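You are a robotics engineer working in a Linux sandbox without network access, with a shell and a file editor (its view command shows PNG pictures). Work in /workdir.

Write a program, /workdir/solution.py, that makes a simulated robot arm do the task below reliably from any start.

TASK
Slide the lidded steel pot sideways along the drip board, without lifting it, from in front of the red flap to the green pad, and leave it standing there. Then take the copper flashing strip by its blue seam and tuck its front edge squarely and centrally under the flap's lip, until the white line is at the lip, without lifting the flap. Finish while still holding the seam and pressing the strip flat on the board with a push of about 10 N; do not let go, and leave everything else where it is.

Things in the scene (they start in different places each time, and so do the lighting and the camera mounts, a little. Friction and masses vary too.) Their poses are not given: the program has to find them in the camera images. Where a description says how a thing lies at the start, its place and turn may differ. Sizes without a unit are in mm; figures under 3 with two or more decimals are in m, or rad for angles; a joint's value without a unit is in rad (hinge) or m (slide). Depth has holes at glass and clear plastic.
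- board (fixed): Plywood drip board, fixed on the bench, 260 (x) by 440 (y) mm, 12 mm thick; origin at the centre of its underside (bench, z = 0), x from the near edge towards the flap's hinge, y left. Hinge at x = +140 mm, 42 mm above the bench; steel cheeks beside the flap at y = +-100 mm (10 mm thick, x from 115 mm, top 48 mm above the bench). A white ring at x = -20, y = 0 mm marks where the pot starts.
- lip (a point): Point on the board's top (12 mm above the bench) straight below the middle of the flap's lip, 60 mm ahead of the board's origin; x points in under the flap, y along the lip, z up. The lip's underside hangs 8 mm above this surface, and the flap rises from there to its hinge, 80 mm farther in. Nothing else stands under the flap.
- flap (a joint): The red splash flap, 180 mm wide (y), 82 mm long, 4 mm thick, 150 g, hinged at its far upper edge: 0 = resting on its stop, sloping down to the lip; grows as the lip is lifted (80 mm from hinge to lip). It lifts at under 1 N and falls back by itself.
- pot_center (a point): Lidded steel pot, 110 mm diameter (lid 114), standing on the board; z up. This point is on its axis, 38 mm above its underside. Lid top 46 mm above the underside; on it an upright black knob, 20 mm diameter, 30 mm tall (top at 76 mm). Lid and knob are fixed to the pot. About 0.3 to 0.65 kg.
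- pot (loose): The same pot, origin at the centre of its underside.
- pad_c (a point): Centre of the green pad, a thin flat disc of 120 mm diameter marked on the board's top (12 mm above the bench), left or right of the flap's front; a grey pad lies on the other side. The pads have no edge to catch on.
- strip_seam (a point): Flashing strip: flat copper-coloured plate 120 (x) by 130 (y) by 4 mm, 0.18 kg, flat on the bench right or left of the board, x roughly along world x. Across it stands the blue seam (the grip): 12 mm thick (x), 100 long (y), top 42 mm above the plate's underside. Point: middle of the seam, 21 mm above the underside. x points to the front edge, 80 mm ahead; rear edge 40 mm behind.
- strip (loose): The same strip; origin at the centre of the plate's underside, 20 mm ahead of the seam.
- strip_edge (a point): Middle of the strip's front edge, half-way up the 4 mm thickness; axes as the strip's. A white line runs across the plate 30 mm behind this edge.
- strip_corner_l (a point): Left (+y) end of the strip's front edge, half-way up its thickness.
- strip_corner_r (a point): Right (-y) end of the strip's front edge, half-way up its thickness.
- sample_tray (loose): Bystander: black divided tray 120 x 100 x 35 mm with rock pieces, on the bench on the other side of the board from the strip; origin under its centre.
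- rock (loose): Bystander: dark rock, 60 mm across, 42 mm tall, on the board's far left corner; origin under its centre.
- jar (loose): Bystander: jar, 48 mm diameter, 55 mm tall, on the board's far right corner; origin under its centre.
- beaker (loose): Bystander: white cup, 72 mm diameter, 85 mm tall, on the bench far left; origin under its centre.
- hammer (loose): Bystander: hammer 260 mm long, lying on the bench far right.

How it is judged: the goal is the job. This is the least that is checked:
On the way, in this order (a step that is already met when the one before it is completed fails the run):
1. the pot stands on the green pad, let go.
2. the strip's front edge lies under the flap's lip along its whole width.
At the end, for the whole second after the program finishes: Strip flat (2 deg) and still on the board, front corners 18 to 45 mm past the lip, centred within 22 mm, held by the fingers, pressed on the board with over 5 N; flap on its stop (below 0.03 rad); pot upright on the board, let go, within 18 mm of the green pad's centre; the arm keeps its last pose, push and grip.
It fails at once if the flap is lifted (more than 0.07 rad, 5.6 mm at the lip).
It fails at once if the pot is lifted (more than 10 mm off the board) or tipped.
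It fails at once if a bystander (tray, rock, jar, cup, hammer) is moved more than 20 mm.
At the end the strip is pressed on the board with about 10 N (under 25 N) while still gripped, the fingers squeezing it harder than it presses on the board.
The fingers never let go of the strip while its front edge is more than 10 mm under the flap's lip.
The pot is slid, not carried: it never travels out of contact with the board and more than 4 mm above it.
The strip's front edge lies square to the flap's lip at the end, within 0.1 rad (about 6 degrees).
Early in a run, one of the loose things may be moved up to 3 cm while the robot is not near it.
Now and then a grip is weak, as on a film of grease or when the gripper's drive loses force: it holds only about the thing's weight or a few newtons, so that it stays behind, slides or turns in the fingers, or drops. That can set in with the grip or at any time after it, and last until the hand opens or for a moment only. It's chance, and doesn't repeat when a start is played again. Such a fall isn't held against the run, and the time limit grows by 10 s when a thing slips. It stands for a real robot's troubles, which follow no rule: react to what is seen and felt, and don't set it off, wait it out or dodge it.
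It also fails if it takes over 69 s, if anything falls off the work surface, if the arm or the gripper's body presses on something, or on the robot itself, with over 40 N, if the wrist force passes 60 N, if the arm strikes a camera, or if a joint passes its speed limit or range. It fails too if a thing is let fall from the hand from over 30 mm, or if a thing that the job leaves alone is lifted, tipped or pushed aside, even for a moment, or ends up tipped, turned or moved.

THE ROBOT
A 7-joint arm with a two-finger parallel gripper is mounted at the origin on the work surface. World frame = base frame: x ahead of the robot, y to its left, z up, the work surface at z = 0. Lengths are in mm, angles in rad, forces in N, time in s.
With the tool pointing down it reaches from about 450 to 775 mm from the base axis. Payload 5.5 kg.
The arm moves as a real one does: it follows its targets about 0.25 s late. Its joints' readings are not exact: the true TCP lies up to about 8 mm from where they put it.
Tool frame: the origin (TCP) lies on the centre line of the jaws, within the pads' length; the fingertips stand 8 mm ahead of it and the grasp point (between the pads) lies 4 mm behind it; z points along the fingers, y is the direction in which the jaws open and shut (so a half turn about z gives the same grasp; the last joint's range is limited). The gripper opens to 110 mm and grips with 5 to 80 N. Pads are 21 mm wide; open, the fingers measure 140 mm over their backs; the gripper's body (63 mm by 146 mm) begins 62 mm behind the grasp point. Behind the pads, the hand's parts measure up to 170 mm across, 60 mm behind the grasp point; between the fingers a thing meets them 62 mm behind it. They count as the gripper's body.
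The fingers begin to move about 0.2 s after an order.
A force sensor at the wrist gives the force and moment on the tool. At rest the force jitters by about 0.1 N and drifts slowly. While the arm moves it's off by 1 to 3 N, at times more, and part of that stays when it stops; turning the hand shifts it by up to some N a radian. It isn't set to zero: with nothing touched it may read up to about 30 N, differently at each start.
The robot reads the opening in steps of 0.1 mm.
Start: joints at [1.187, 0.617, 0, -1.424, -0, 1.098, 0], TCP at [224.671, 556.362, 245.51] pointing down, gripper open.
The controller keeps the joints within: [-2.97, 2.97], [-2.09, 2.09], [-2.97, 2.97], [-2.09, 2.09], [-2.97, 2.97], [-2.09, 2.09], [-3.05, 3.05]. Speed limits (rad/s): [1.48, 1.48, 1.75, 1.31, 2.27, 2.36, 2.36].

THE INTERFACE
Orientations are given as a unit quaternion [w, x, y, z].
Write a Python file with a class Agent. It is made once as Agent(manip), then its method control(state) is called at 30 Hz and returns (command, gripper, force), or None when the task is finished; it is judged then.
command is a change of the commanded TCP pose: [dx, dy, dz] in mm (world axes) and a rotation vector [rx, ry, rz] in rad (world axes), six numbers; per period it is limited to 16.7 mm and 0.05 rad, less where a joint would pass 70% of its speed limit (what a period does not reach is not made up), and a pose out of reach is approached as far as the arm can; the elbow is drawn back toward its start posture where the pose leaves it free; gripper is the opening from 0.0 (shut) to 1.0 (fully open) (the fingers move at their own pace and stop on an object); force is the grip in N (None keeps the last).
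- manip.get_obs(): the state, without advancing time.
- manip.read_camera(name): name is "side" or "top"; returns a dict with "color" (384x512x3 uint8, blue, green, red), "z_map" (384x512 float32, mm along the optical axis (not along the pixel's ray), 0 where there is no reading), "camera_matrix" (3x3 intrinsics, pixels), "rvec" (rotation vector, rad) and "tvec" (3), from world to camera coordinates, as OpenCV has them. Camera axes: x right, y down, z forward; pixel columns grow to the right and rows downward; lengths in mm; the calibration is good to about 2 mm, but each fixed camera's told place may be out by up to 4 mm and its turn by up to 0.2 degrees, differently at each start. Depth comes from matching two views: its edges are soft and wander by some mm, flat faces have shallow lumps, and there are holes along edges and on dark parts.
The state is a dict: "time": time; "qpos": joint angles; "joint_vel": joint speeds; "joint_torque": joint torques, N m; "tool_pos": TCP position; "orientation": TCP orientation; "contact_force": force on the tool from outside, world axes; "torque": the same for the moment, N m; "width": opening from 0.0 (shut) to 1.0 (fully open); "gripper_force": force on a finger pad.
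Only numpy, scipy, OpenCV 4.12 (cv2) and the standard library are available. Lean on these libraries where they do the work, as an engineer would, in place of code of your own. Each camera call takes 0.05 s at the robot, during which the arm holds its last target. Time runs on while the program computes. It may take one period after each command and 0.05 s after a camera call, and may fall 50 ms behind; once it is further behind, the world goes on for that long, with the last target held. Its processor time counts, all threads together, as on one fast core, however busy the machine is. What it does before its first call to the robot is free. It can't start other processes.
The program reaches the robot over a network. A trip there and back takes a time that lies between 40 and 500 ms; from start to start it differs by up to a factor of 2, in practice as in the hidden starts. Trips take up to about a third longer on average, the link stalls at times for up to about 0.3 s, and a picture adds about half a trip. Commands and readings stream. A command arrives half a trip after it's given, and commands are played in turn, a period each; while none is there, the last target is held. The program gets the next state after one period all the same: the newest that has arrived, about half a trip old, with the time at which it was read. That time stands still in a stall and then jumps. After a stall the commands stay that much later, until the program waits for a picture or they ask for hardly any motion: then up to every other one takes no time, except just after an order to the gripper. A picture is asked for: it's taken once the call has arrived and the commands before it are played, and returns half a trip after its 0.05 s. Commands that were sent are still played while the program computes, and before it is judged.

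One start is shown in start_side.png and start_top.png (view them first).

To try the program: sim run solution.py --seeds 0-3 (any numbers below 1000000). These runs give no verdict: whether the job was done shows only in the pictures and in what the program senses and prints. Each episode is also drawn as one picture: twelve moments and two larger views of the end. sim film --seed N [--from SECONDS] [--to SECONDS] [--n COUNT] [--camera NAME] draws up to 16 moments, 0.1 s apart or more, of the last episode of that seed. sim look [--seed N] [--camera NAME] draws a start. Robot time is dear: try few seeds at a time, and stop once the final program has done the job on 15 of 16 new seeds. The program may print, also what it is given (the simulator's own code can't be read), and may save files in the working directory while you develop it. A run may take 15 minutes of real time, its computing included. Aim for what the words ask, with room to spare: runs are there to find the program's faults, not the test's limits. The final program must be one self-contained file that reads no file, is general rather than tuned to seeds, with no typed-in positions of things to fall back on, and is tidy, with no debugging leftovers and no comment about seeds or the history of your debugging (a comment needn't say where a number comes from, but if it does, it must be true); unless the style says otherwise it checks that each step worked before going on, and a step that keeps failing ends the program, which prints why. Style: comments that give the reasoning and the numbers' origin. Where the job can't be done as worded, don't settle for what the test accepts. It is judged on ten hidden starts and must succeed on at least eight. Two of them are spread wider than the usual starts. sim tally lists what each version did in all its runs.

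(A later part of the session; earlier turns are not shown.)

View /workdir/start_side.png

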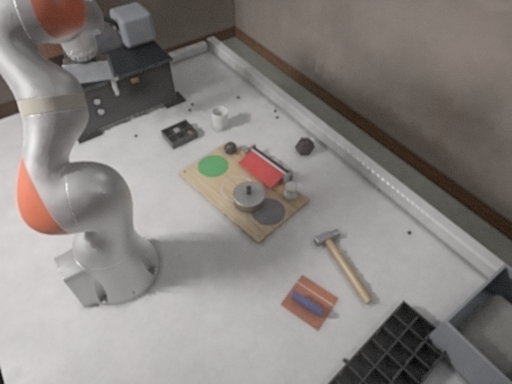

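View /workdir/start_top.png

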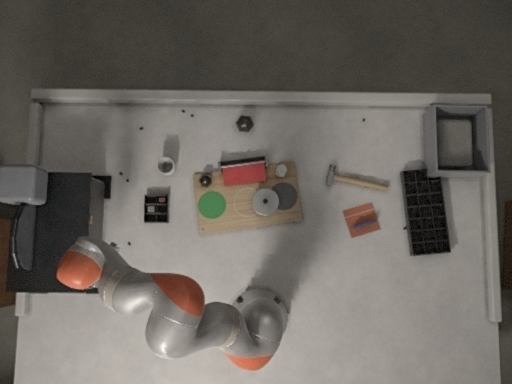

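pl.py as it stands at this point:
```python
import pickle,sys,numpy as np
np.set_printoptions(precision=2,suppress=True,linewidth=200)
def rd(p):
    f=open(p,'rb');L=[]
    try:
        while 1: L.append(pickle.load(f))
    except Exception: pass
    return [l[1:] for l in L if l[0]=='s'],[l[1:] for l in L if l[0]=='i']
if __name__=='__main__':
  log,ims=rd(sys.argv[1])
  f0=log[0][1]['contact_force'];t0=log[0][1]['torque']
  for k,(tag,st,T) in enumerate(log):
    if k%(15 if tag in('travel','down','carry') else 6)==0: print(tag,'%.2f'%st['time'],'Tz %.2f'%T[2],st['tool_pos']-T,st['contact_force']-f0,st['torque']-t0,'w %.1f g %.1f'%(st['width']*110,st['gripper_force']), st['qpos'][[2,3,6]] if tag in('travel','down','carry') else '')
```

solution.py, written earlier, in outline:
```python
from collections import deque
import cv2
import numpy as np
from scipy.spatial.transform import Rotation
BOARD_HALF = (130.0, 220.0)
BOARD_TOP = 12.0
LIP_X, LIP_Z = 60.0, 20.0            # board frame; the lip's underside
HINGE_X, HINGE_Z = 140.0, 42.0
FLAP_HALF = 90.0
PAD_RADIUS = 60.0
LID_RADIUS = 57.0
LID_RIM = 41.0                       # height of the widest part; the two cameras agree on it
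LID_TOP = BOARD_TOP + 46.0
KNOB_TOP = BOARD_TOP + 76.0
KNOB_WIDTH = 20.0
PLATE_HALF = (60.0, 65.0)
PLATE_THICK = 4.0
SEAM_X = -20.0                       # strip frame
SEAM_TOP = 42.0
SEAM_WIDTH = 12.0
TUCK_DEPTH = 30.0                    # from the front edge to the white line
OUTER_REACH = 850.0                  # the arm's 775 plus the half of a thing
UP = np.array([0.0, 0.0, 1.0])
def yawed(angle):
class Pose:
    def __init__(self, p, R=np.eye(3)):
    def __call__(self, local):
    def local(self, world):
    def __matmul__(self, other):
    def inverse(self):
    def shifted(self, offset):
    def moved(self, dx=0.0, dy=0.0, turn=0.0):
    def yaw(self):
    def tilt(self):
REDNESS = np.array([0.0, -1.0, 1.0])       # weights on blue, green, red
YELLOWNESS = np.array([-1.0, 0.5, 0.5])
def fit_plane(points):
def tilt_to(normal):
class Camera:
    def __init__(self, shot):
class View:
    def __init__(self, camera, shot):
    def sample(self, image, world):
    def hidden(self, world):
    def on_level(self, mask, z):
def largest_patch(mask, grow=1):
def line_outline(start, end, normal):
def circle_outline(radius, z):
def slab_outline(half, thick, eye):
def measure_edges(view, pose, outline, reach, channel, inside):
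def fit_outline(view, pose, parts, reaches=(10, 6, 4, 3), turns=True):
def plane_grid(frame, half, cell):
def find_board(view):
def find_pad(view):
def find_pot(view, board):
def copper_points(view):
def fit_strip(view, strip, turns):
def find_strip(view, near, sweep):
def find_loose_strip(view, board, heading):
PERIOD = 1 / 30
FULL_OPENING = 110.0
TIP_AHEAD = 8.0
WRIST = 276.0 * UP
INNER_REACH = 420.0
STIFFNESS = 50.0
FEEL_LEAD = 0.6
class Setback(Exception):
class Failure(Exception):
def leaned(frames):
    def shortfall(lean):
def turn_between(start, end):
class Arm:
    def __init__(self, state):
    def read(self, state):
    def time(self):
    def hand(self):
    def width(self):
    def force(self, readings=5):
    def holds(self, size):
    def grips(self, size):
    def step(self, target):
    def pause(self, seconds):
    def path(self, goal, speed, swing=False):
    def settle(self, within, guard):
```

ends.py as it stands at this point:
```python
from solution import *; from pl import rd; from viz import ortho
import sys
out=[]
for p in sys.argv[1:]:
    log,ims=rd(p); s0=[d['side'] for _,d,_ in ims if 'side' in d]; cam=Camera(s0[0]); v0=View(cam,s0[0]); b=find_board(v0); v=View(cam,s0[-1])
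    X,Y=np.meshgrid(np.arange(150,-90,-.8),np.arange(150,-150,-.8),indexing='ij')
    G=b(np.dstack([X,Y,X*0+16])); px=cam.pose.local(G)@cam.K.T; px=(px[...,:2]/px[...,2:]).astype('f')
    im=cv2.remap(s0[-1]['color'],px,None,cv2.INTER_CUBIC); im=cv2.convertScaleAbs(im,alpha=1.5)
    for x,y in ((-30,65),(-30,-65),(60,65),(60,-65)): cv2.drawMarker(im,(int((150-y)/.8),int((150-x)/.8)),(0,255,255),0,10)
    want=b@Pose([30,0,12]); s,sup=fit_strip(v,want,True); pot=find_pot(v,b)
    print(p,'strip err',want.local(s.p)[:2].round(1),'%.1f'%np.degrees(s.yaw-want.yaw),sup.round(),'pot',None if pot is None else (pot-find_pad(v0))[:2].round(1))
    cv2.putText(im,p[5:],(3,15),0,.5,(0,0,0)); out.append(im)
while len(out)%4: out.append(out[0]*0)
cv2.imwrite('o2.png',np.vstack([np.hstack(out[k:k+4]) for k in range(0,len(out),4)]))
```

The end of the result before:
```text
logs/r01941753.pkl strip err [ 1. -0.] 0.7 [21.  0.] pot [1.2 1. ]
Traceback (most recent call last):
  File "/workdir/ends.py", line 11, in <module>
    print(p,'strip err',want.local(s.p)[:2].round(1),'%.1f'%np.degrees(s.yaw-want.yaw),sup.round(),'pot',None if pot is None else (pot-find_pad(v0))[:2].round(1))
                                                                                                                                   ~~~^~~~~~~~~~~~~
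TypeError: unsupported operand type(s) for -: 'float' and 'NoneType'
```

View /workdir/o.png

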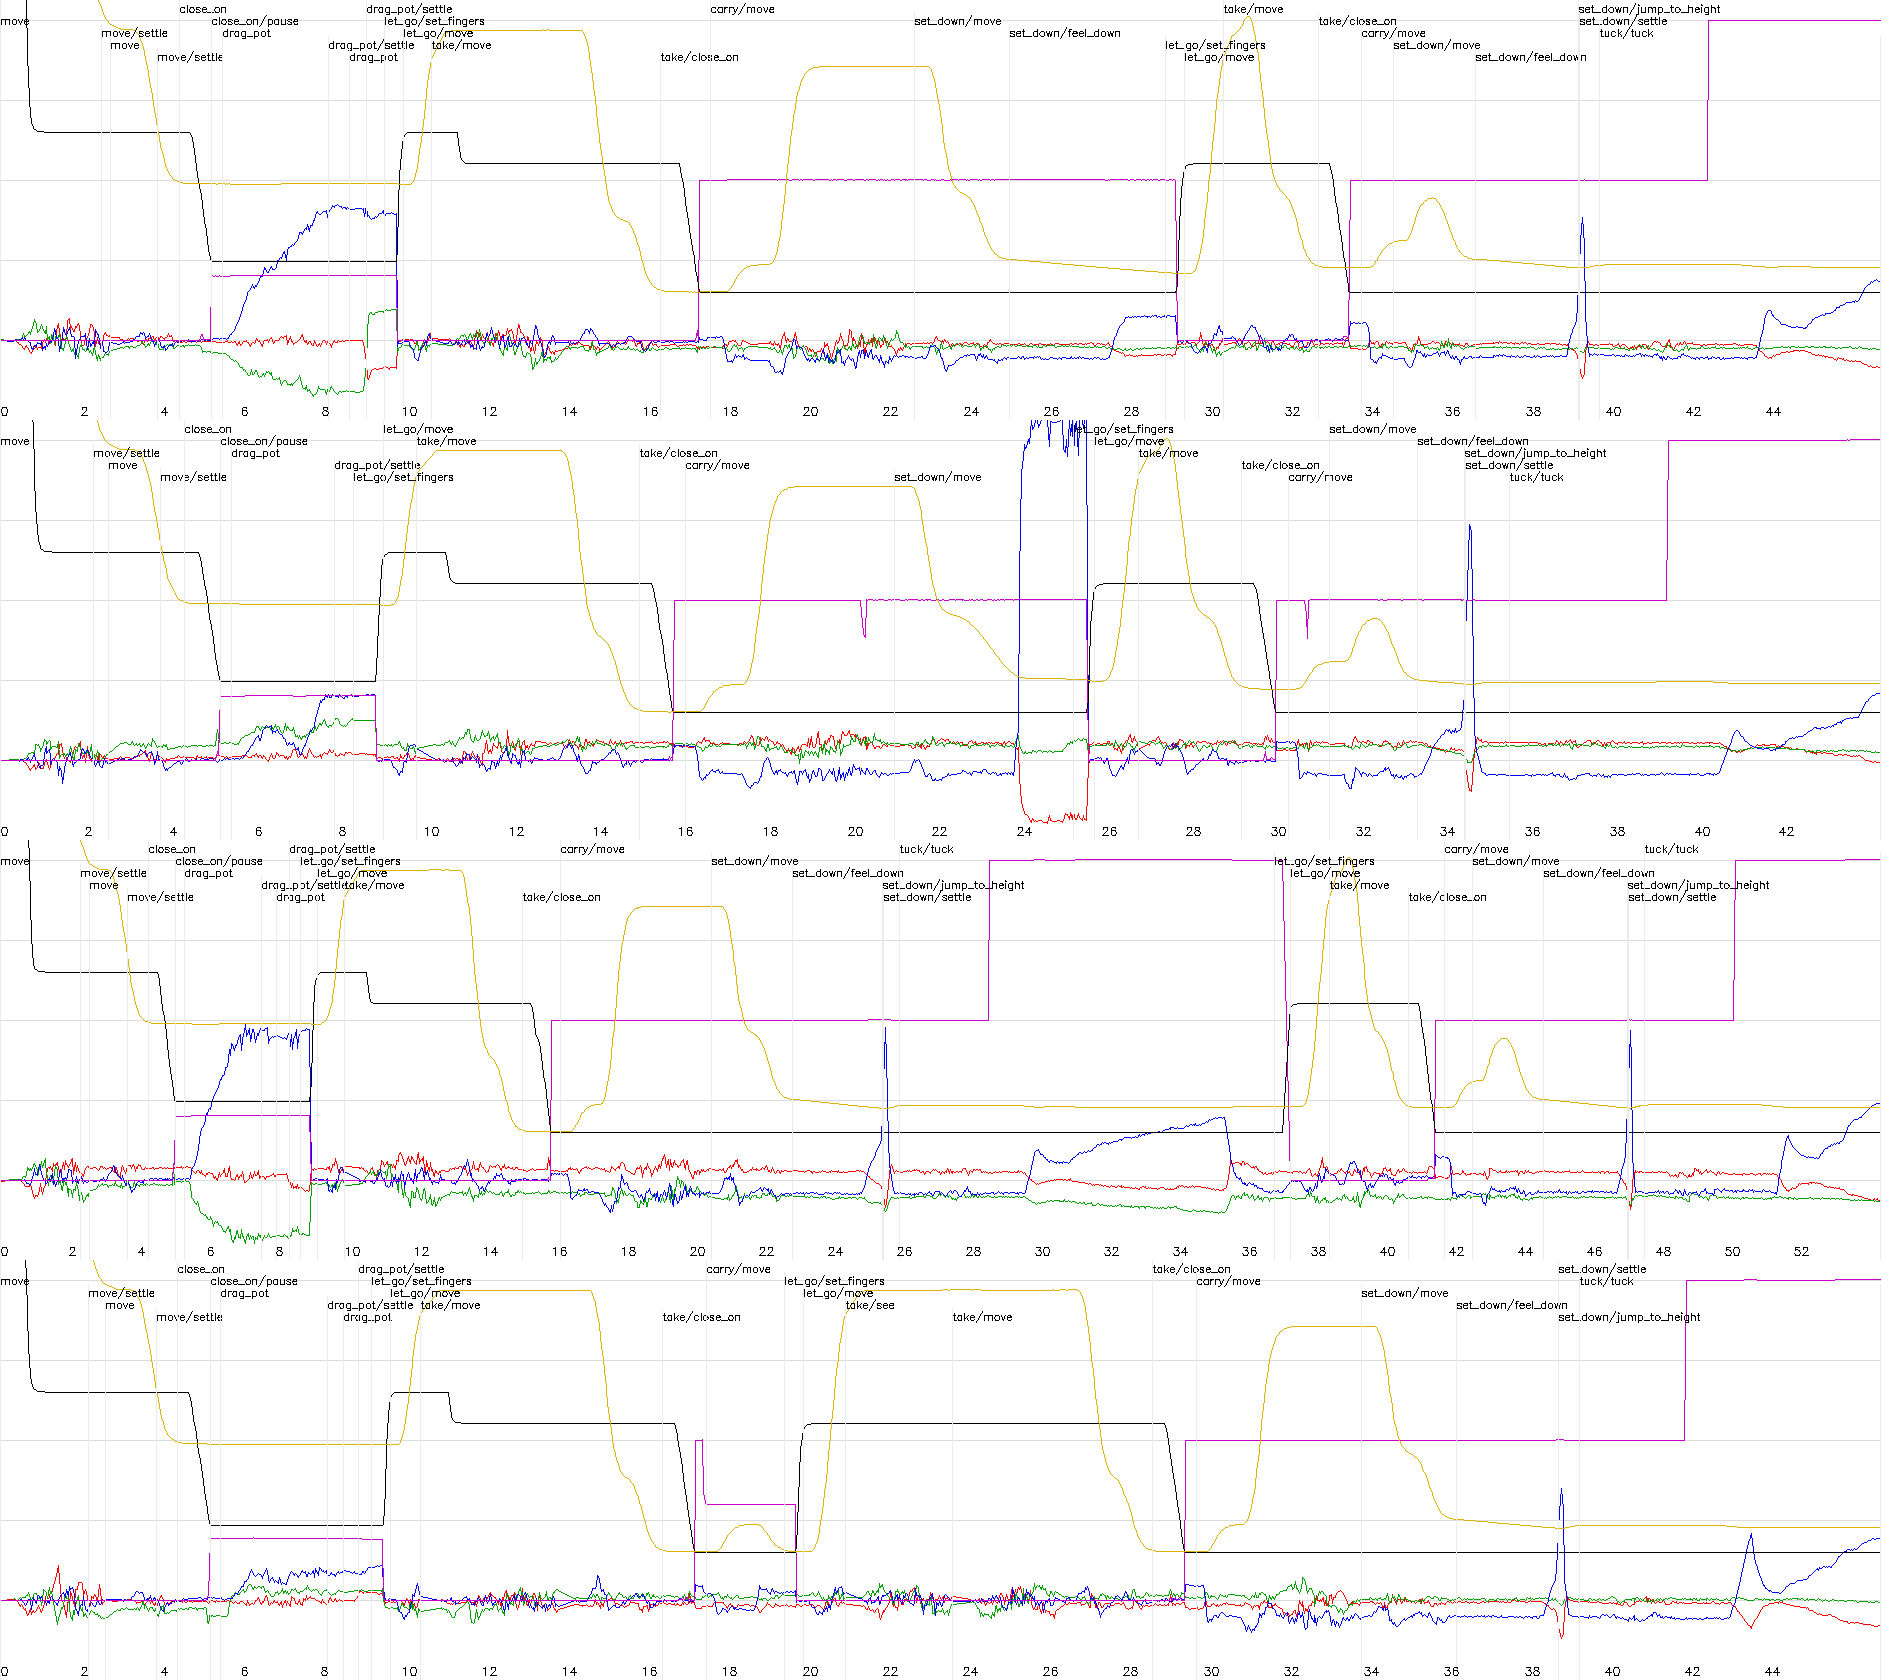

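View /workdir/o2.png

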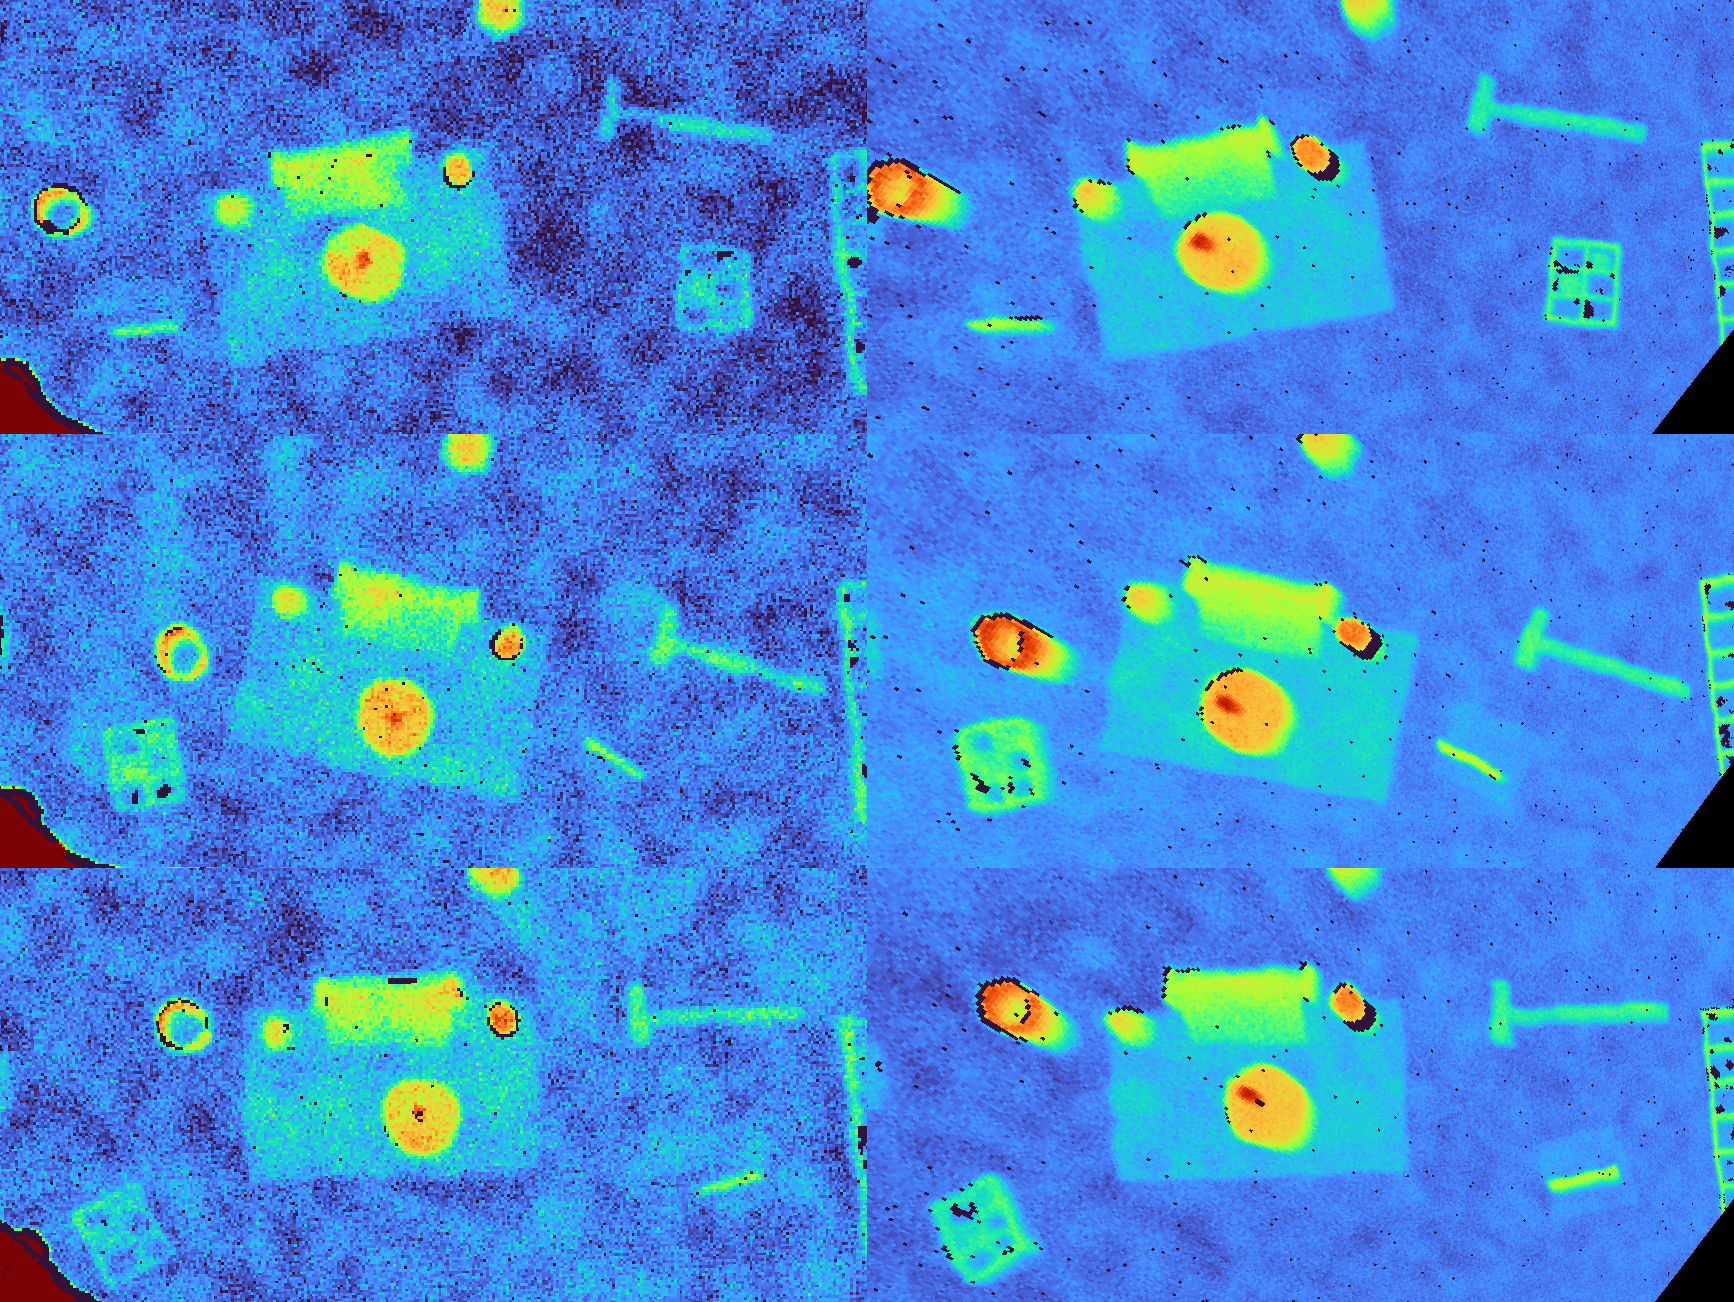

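```bash
cd /workdir; sed -i "s/None if pot is None else (pot-find_pad(v0))\[:2\].round(1)/None if pot is None or find_pad(v0) is None else (pot-find_pad(v0))[:2].round(1)/" ends.py; python3 ends.py $(ls -t logs/r*|head -8)
cat > hd.py <<'E'
from solution import *; from pl import rd
import sys
def hand_of(st):
    T=Rotation.from_quat(np.roll(st['orientation'],-1)).as_matrix()
    return Pose(st['tool_pos'],np.c_[T[:,1],T[:,0],-T[:,2]])
def setup(p):
    log,ims=rd(p); cams={n:Camera(d[n]) for _,d,_ in ims[:2] for n in d}; vs={n:View(cams[n],d[n]) for _,d,_ in ims[:2] for n in d}
    bs={n:find_board(vs[n]) for n in vs}; m=(bs['top'].p+bs['side'].p)/2
    for n in cams: cams[n].pose=cams[n].pose.shifted(m-bs[n].p)
    return log,ims,cams,Pose(m,bs['side'].R)
if __name__=='__main__':
  rows=[]
  for p in ('logs/r01941753.pkl','logs/r03601630.pkl','logs/r08182198.pkl'):
    log,ims,cams,b=setup(p); row=[]
    for k in (2,3):
        _,d,st=ims[k]; v=View(cams['side'],d['side'])
        T=[l for l in log if l[1]['time']>=st['time']][0]; H=hand_of(st); H.p=T[2]
        P=H.local(v.points[v.depth>0]); P=P[(abs(P[:,:2])<100).all(1)&(P[:,2]>-15)&(P[:,2]<170)]
        for a,c in ((0,1),(0,2)):
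            im=np.full((600,500,3),255,'u1')
            for q in P:
                if c==1 and not 65<q[2]<125: continue
                col=cv2.applyColorMap(np.uint8([[np.clip(q[2]*1.5 if c==1 else 128+q[1]*2.5,0,255)]]),cv2.COLORMAP_TURBO)[0,0].tolist()
                cv2.circle(im,(int(250+q[a]*2.5),int((300 if c==1 else 500)-q[c]*2.5)),2,col,-1)
            if c==1: cv2.rectangle(im,(250-182,300-79),(250+182,300+79),0)
            row.append(im)
    rows.append(np.hstack(row))
  cv2.imwrite('o.png',np.vstack(rows))
E
python3 hd.py
```

View /workdir/o.png

View /workdir/o2.png

```text
logs/r01941753.pkl strip err [ 1. -0.] 0.7 [21.  0.] pot [1.2 1. ]
logs/r02344516.pkl strip err [-1.2 -2. ] 0.1 [16.  2.] pot None
logs/r03601630.pkl strip err [3.8 1.7] -2.2 [17. 15.] pot [-2.6 -1.6]
logs/r00151118.pkl strip err [0.4 1.1] 0.2 [19.  9.] pot [-0.1 -0.2]
logs/r01570127.pkl strip err [2.3 3.3] -1.2 [23. 14.] pot [1.2 0.2]
logs/r03277015.pkl strip err [0.3 6. ] -1.7 [12. 11.] pot [0.2 1.2]
logs/r08182198.pkl strip err [-0.2  1.7] 0.3 [20.  2.] pot [1.7 0.7]
logs/r03600809.pkl strip err [-0.4  0.8] 0.2 [20. 17.] pot [1.9 0.9]
```

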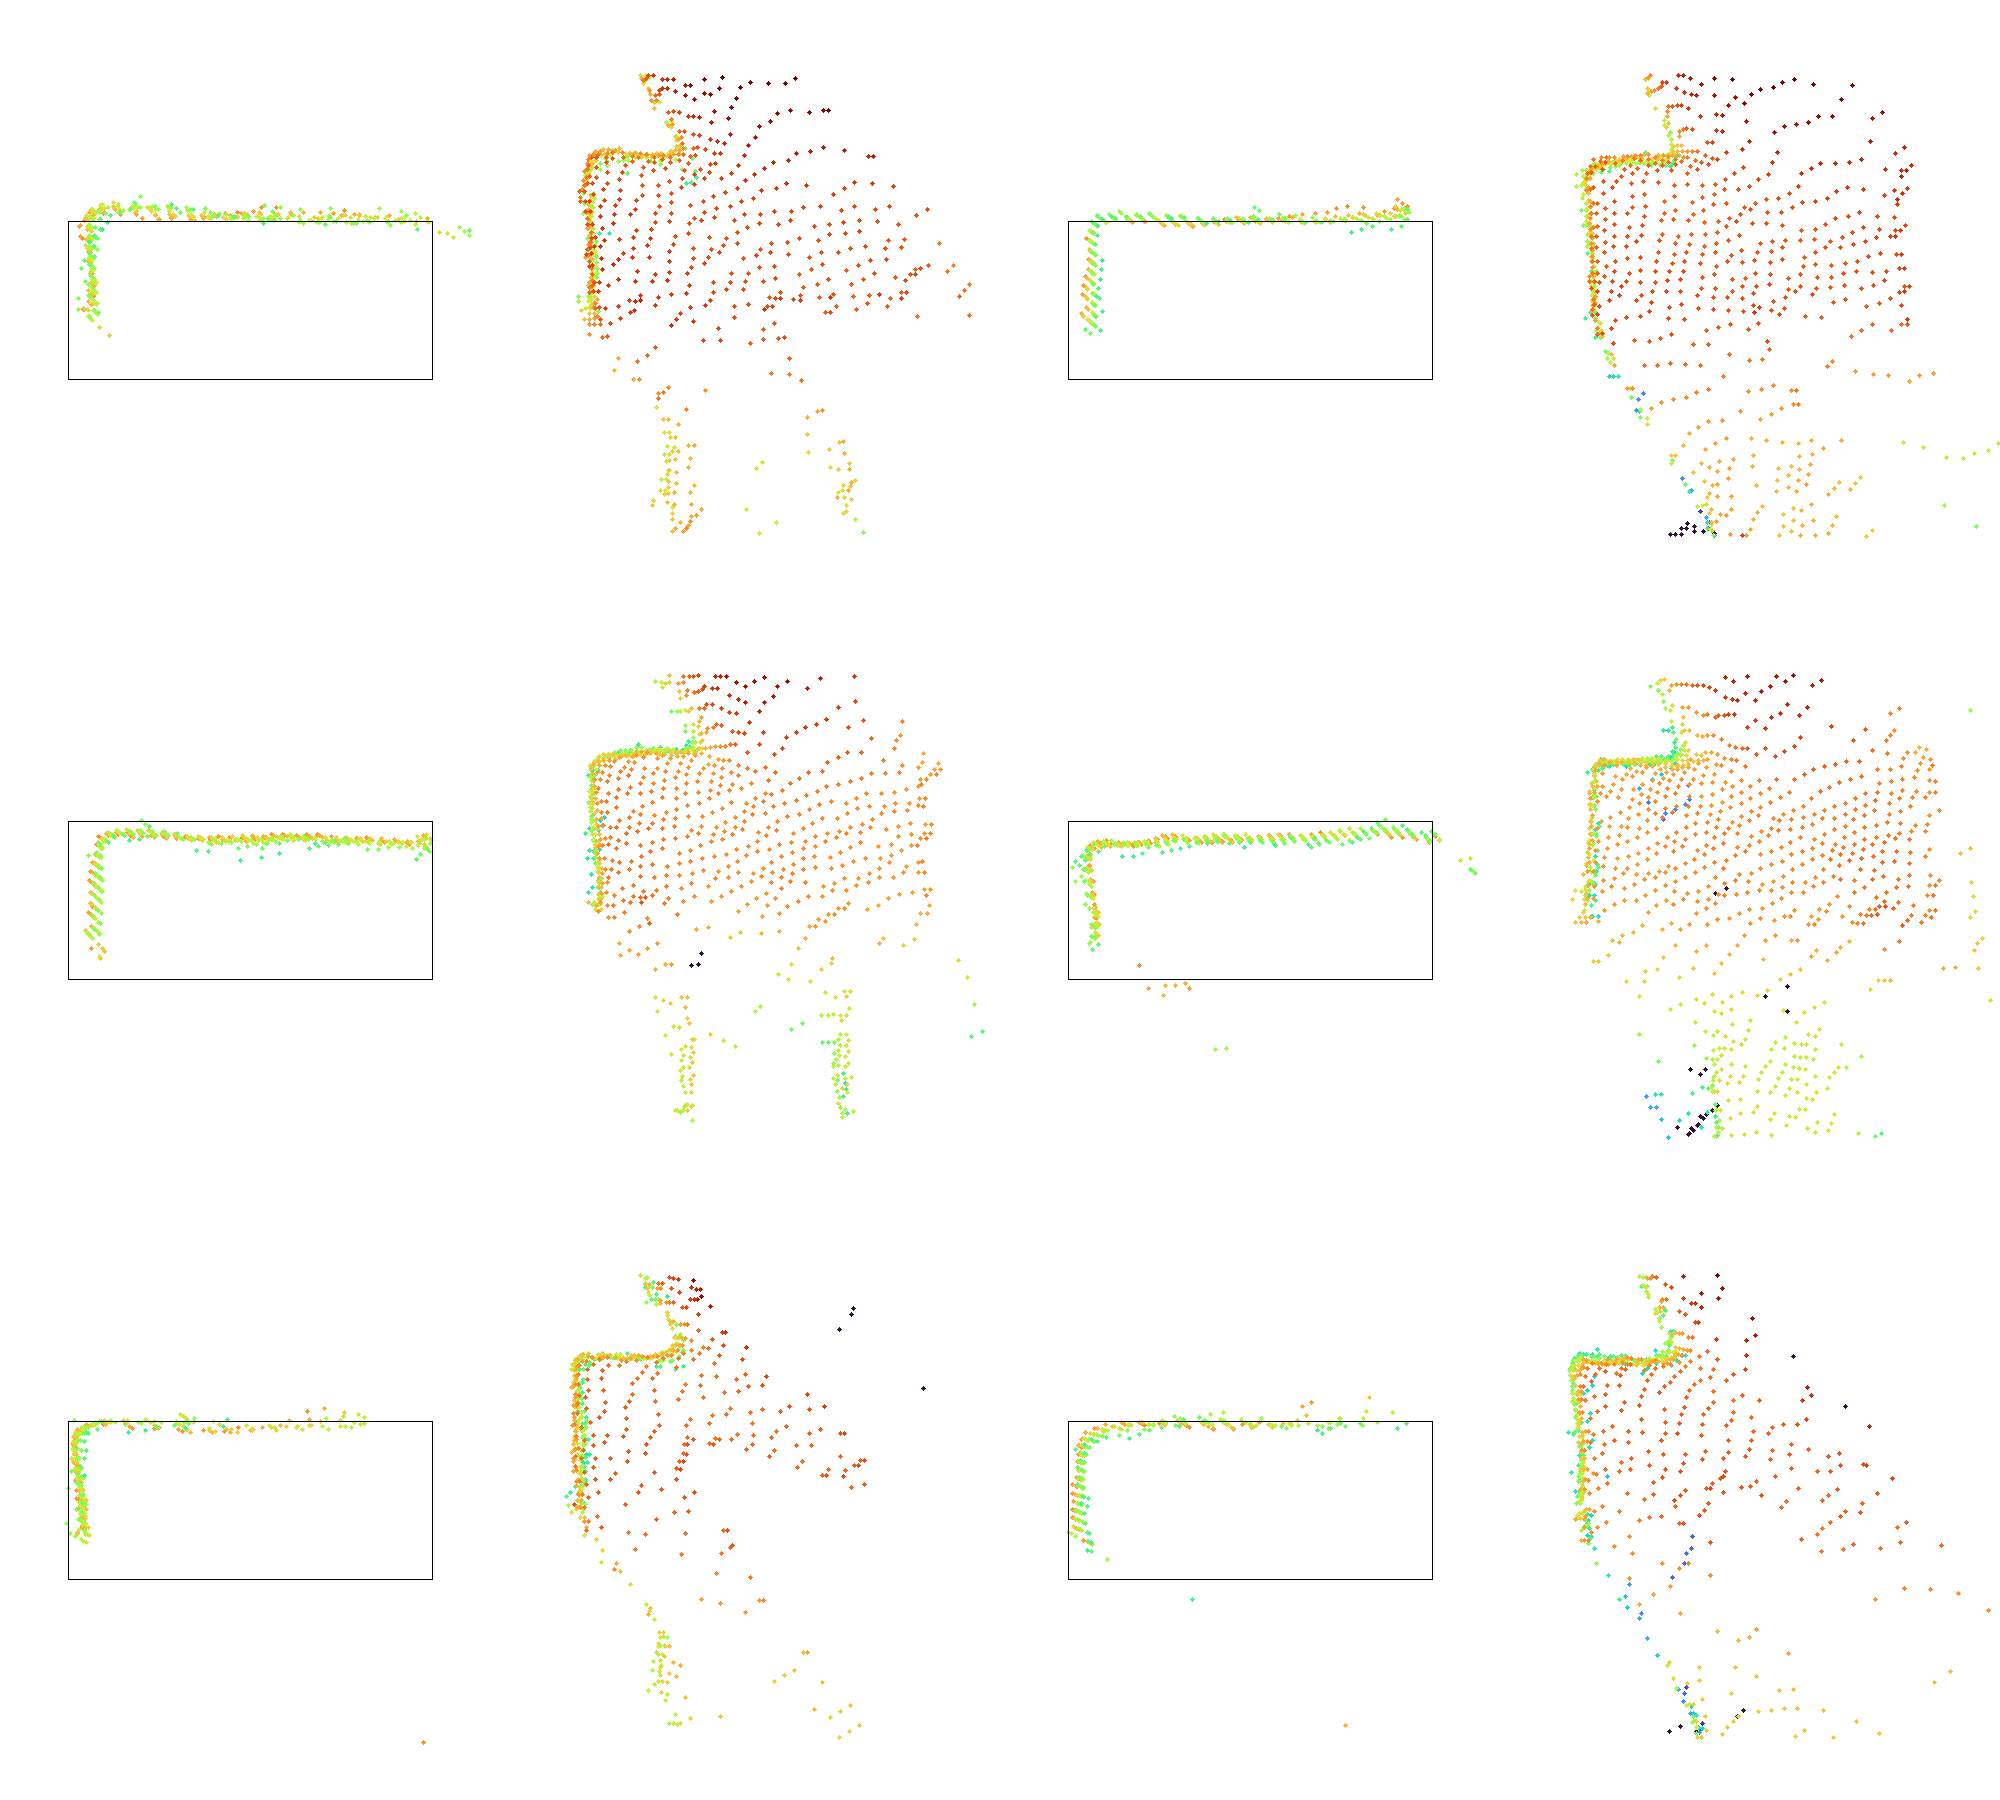

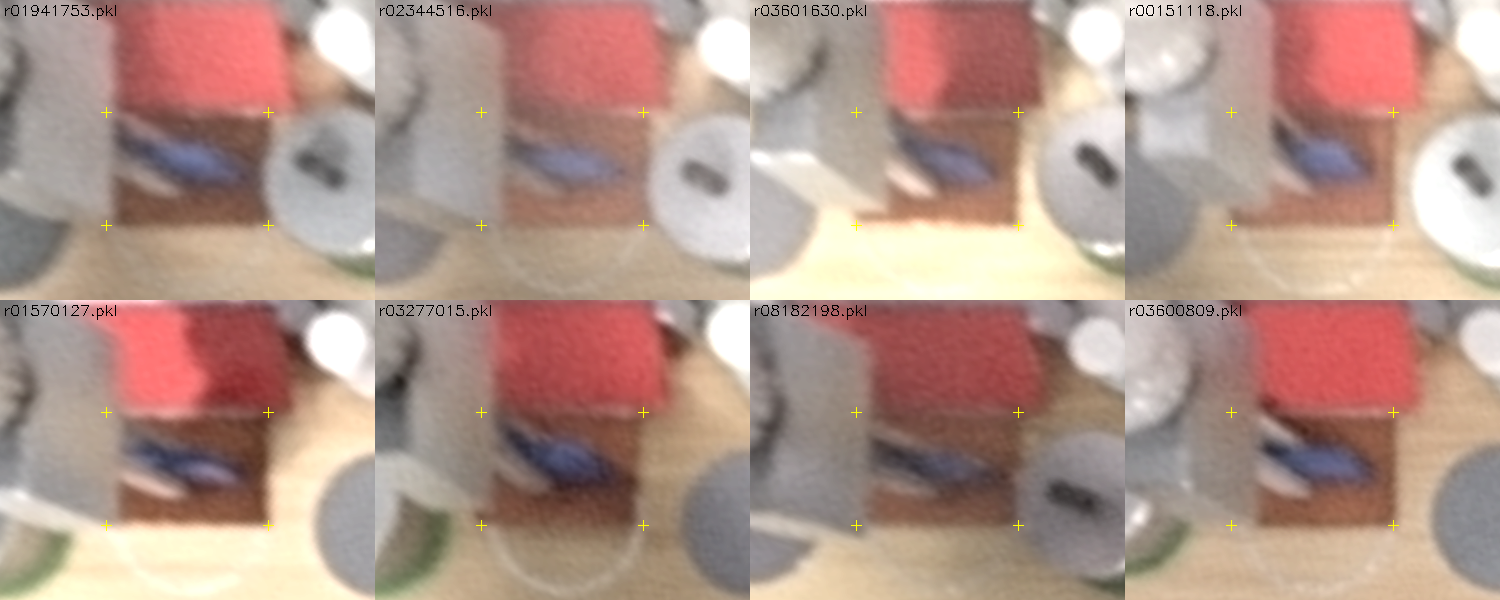

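```bash
cd /workdir; cat > hd2.py <<'E'
from hd import *
ref={'03622294':(3.2,3.6),'01021587':(4,5.8),'00271148':(4.6,5.9),'03277015':(3.5,6.4),'08182198':(7.1,8.1),'01570127':(5.8,7),'03600809':(2.7,3.9),'01941753':(11.8,13.4),'00151118':(2.8,4.4),'03601630':(1.9,3.3),'02344516':(5.8,5.6)}
def faces(v,H):
    P=H.local(v.points[v.depth>0]); e=np.sign(H.local(v.camera.pose.p)); P=P*[e[0],e[1],1]
    P=P[(abs(P[:,0])<95)&(abs(P[:,1])<50)&(P[:,2]>80)&(P[:,2]<150)]
    B=P[P[:,2]<125]
    L=B[abs(B[:,0])<50]; E=B[(abs(B[:,1])<10)&(B[:,0]>40)]; T=P[(P[:,0]>40)&(P[:,0]<55)&(abs(P[:,1])<12)&(P[:,2]>120)]
    return [(round(float(np.median(A[:,k])),1),len(A)) if len(A) else None for A,k in ((L,1),(E,0),(T,2))],e[:2]
for r in ref:
    log,ims,cams,b=setup('logs/r%s.pkl'%r); print(r,ref[r])
    for k in (2,3):
        _,d,st=ims[k]; v=View(cams['side'],d['side'])
        T=[l for l in log if l[1]['time']>=st['time']][0]; H=hand_of(st); H.p=T[2]
        pot=find_pot(v,b)
        print('    ',faces(v,H),'pot in hand',H.local(pot)[:2].round(1) if k==3 else '','w %.1f'%(st['width']*110))
E
python3 hd2.py
```

```text
03622294 (3.2, 3.6)
     ([(23.9, 162), (66.5, 57), (136.6, 28)], array([-1.,  1.])) pot in hand  w 51.9
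     ([(23.5, 178), (68.9, 55), (136.2, 34)], array([-1.,  1.])) pot in hand [ 0.6 -0.3] w 19.7
01021587 (4, 5.8)
     ([(25.1, 228), (64.4, 49), (137.8, 24)], array([-1.,  1.])) pot in hand  w 51.9
     ([(28.4, 147), (68.3, 43), (136.0, 19)], array([-1.,  1.])) pot in hand [ 5.2 -0.6] w 19.7
00271148 (4.6, 5.9)
     ([(30.5, 99), (62.7, 63), (135.8, 32)], array([-1.,  1.])) pot in hand  w 51.9
     ([(28.9, 64), (69.1, 57), (136.6, 20)], array([-1.,  1.])) pot in hand [2.1 0.2] w 19.7
03277015 (3.5, 6.4)
     ([(25.9, 171), (61.5, 57), (137.9, 31)], array([-1.,  1.])) pot in hand  w 51.9
     ([(29.8, 106), (65.6, 56), (136.2, 22)], array([-1.,  1.])) pot in hand [4.5 3.7] w 19.7
08182198 (7.1, 8.1)
     ([(29.8, 85), (67.5, 59), (136.7, 20)], array([-1.,  1.])) pot in hand  w 51.9
     ([(30.5, 92), (68.1, 52), (135.7, 31)], array([-1.,  1.])) pot in hand [-0.2 -4.1] w 19.7
01570127 (5.8, 7)
     ([(29.3, 76), (63.9, 58), (137.6, 31)], array([-1.,  1.])) pot in hand  w 51.9
     ([(31.2, 43), (74.0, 61), (138.3, 18)], array([-1.,  1.])) pot in hand [-4.1  1.2] w 19.7
03600809 (2.7, 3.9)
     ([(25.6, 189), (65.5, 61), (137.8, 39)], array([-1.,  1.])) pot in hand  w 51.9
     ([(27.9, 108), (65.3, 56), (137.5, 24)], array([-1.,  1.])) pot in hand [5.3 1.1] w 19.7
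01941753 (11.8, 13.4)
     ([(33.6, 136), (62.7, 48), (137.0, 13)], array([-1.,  1.])) pot in hand  w 51.9
     ([(32.0, 162), (63.9, 38), (135.2, 24)], array([-1.,  1.])) pot in hand [ 3.4 -1.7] w 18.5
00151118 (2.8, 4.4)
     ([(23.9, 252), (67.6, 43), (136.6, 30)], array([-1.,  1.])) pot in hand  w 51.9
     ([(24.3, 213), (69.2, 31), (137.7, 35)], array([-1.,  1.])) pot in hand [1.1 0.9] w 19.7
03601630 (1.9, 3.3)
     ([(24.8, 204), (61.9, 45), (138.9, 30)], array([-1.,  1.])) pot in hand  w 51.9
     ([(24.6, 228), (62.8, 36), (135.4, 31)], array([-1.,  1.])) pot in hand [ 8.3 -3.1] w 19.7
02344516 (5.8, 5.6)
     ([(27.2, 138), (67.2, 61), (138.1, 21)], array([-1.,  1.])) pot in hand  w 51.9
     ([(26.6, 163), (67.8, 48), (137.1, 27)], array([-1.,  1.])) pot in hand [ 2.5 -3.2] w 19.7
```

```bash
cd /workdir; cat > t5.py <<'E'
from hd import *
out=[]
for r in ('01941753','03601630'):
    log,ims,cams,b=setup('logs/r%s.pkl'%r)
    for _,d,st in ims[4:]:
        n=list(d)[0]; v=View(cams[n],d[n]); P=copper_points(v); s=find_loose_strip(v,b,0.1)
        if st['time']>31 or (r[1]=='3' and st['time']>19): continue
        print(r,n,'%.1f'%st['time'],None if P is None else (len(P),np.degrees(np.arccos(fit_plane(P)[1][2])).round(1),P.mean(0).round()),None if s is None else (s.p.round(),np.degrees([s.yaw,s.tilt]).round()))
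        im=d[n]['color'].copy(); m=im.copy(); m[v.copper]=(0,255,255)
        c=(slice(80,230),slice(90,240)) if n=='side' else (slice(140,290),slice(90,240))
        im=cv2.resize(np.vstack([im[c],m[c]]),None,fx=2,fy=2,interpolation=cv2.INTER_CUBIC); cv2.putText(im,'%.1f'%st['time'],(5,20),0,.6,(0,0,255),2); out.append(im)
while len(out)%6: out.append(out[0]*0)
cv2.imwrite('o.png',np.vstack([np.hstack(out[k:k+6]) for k in range(0,len(out),6)]))
E
python3 t5.py
```

View /workdir/o.png

```text
01941753 side 10.5 None None
01941753 side 10.5 None None
01941753 top 10.5 (278, np.float64(0.9), array([393., 454.,  -1.])) (array([384., 451.,   0.]), array([18.,  0.]))
01941753 side 13.9 None None
01941753 side 18.4 None None
01941753 side 21.1 None None
01941753 top 21.1 None None
01941753 side 23.8 None None
01941753 top 23.8 (288, np.float64(2.0), array([379., 452.,   0.])) (array([371., 447.,   0.]), array([17.,  0.]))
01941753 side 26.3 None None
01941753 side 30.7 (43, np.float64(0.9), array([358., 434.,  16.])) (array([359., 443.,  12.]), array([17.,  1.]))
03601630 side 10.4 None None
03601630 side 10.4 None None
03601630 top 10.4 (289, np.float64(2.5), array([426., 479.,   2.])) (array([420., 476.,   0.]), array([6., 0.]))
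03601630 side 13.5 None None
03601630 side 17.8 None None
```

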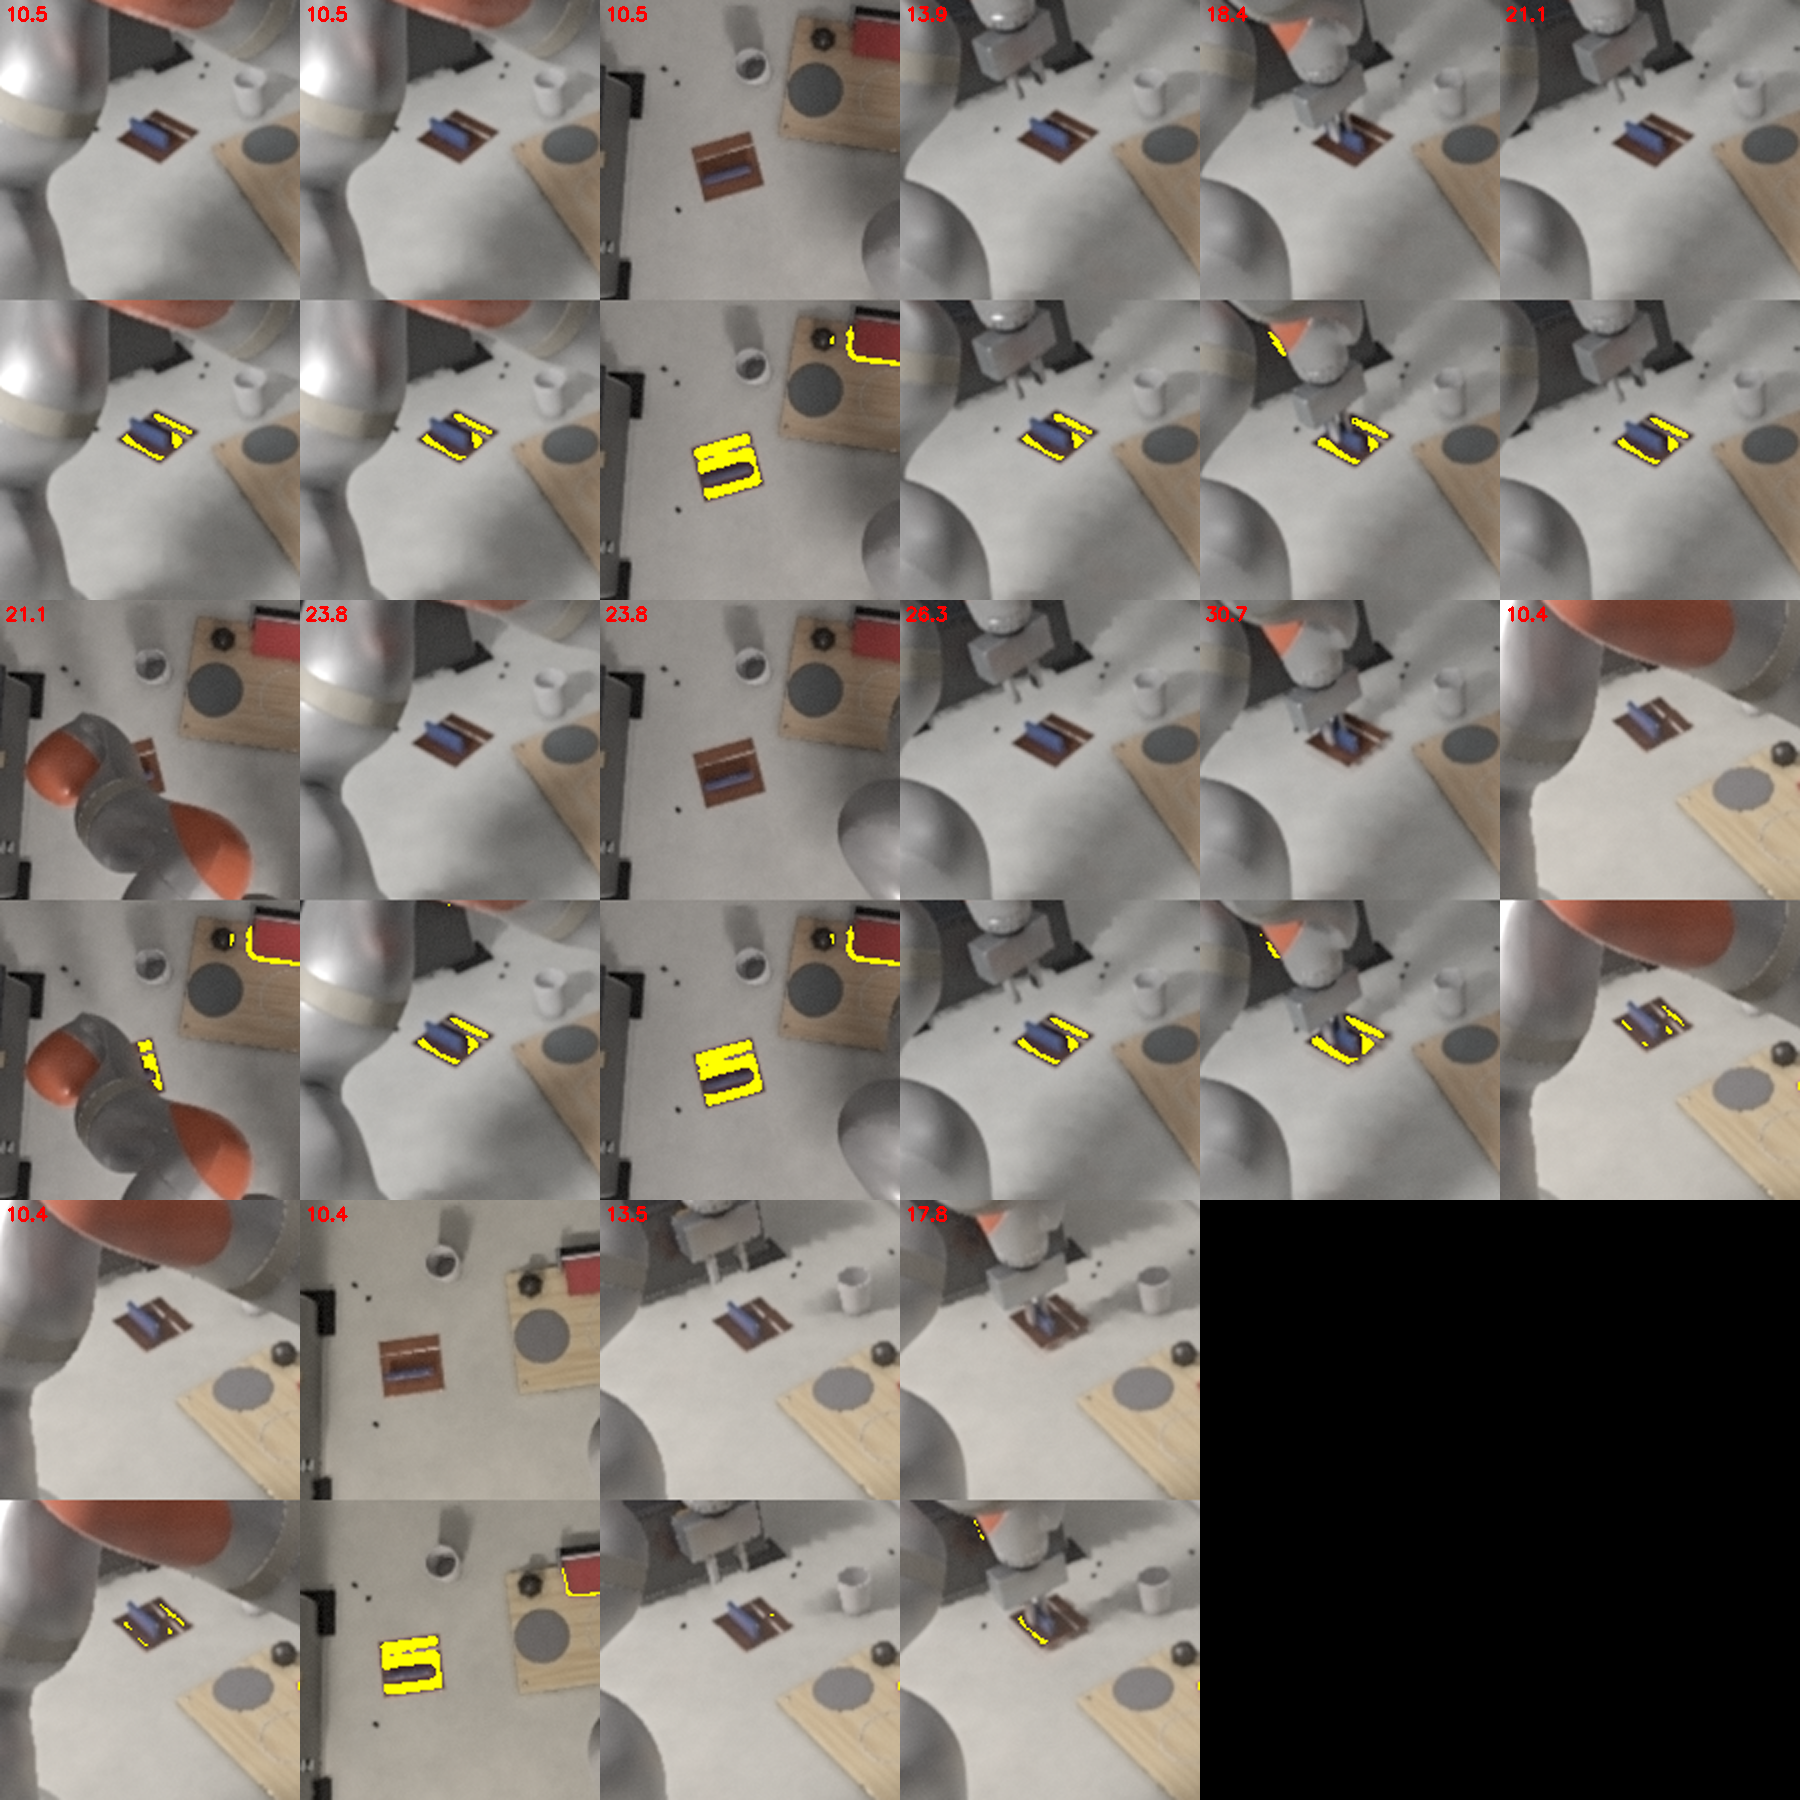

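```bash
cd /workdir; cat > t6.py <<'E'
from hd import *
import glob
np.set_printoptions(precision=3)
def ab(v):
    B,G,R=cv2.split(cv2.GaussianBlur(v.colour,(3,3),.6)); t=B+G+R+.05; return np.dstack([(R-G)/t,(G-B)/t,t])
def reg(v,F,xs,ys,z):
    X,Y=np.meshgrid(np.linspace(*xs,12),np.linspace(*ys,12)); G=F(np.dstack([X,Y,X*0+z])); return v.sample(ab(v),G)[~v.hidden(G)]
for p in sorted(glob.glob('logs/r*')):
    log,ims,cams,b=setup(p); vs={n:View(cams[n],d[n]) for _,d,_ in ims[:2] for n in d}; s=find_loose_strip(vs['top'],b,0)
    for n,v in vs.items():
        c=np.vstack([reg(v,s,(5,52),(-55,55),4),reg(v,s,(-55,-35),(-55,55),4)]); w=reg(v,b,(-122,-95),(-200,200),12)
        print(p[6:10],n.ljust(4),'flap',np.median(reg(v,b,(80,110),(-60,60),32),0),'wood',np.median(w,0),'cu',np.median(c,0),np.percentile(c[:,:2],15,0),'y%d'%s.p[1],'green %.3f'%np.median(ab(v)[v.green][:,0]),'blue',v.blue.sum())
E
python3 t6.py
```

```text
0015 top  flap [ 0.274 -0.009  1.966] wood [0.031 0.042 2.503] cu [0.129 0.039 1.685] [0.103 0.029] y-377 green -0.145 blue 97
0015 side flap [ 0.243 -0.005  2.066] wood [0.027 0.039 2.556] cu [0.094 0.025 1.869] [0.076 0.018] y-377 green -0.125 blue 329
0027 top  flap [ 0.266 -0.     1.561] wood [0.031 0.054 2.308] cu [0.137 0.047 1.44 ] [0.112 0.037] y-392 green -0.159 blue 104
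0027 side flap [ 0.283 -0.001  1.572] wood [0.031 0.053 2.349] cu [0.14  0.047 1.479] [0.101 0.032] y-392 green -0.117 blue 291
0102 top  flap [ 0.281 -0.001  2.12 ] wood [0.026 0.06  2.621] cu [0.125 0.048 2.348] [0.107 0.04 ] y424 green -0.151 blue 46
0102 side flap [ 0.221 -0.001  2.379] wood [0.025 0.057 2.646] cu [0.109 0.043 2.628] [0.091 0.033] y424 green -0.134 blue 83
0157 top  flap [ 0.258 -0.006  2.09 ] wood [0.037 0.044 3.001] cu [0.123 0.049 1.619] [0.101 0.038] y-299 green -0.164 blue 64
0157 side flap [ 0.274 -0.008  2.249] wood [0.038 0.043 3.236] cu [0.123 0.046 1.664] [0.096 0.032] y-299 green -0.165 blue 312
0194 top  flap [ 0.292 -0.003  1.821] wood [0.043 0.045 2.066] cu [0.124 0.047 1.409] [0.099 0.037] y459 green -0.166 blue 128
0194 side flap [ 0.247 -0.003  1.926] wood [0.044 0.044 2.095] cu [0.098 0.024 1.147] [ 0.058 -0.001] y459 green -0.144 blue 235
0234 top  flap [ 0.232 -0.003  1.82 ] wood [0.032 0.043 2.119] cu [0.114 0.038 2.175] [0.099 0.032] y-404 green -0.122 blue 96
0234 side flap [0.198 0.002 1.906] wood [0.029 0.038 2.188] cu [0.096 0.029 2.014] [0.071 0.02 ] y-404 green -0.077 blue 287
0327 top  flap [ 0.261 -0.005  1.475] wood [0.036 0.05  2.185] cu [0.123 0.043 1.821] [0.102 0.033] y-425 green -0.171 blue 91
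0327 side flap [ 0.286 -0.006  1.433] wood [0.039 0.051 2.19 ] cu [0.131 0.043 1.826] [0.09  0.028] y-425 green -0.167 blue 390
0360 top  flap [0.229 0.004 1.988] wood [0.03  0.046 2.725] cu [0.091 0.04  2.196] [0.08  0.033] y-451 green -0.131 blue 23
0360 side flap [ 0.293 -0.     1.793] wood [0.039 0.05  2.581] cu [0.137 0.058 1.74 ] [0.114 0.048] y-451 green -0.169 blue 336
0360 top  flap [ 0.242 -0.01   1.889] wood [0.028 0.045 3.091] cu [0.118 0.044 1.682] [0.092 0.031] y469 green -0.166 blue 117
0360 side flap [ 0.229 -0.006  2.008] wood [0.027 0.042 3.168] cu [0.062 0.012 1.521] [ 0.038 -0.001] y469 green -0.126 blue 184
0362 top  flap [ 0.276 -0.008  1.943] wood [0.037 0.045 2.191] cu [0.128 0.04  1.944] [0.102 0.028] y-277 green -0.154 blue 126
0362 side flap [ 0.298 -0.007  1.861] wood [0.036 0.048 2.157] cu [0.137 0.045 1.845] [0.097 0.032] y-277 green -0.150 blue 218
0818 top  flap [0.265 0.    1.371] wood [0.02  0.058 2.323] cu [0.114 0.051 1.953] [0.1   0.043] y-387 green -0.161 blue 72
0818 side flap [0.24  0.004 1.424] wood [0.018 0.059 2.378] cu [0.095 0.041 1.978] [0.073 0.032] y-387 green -0.125 blue 225
```

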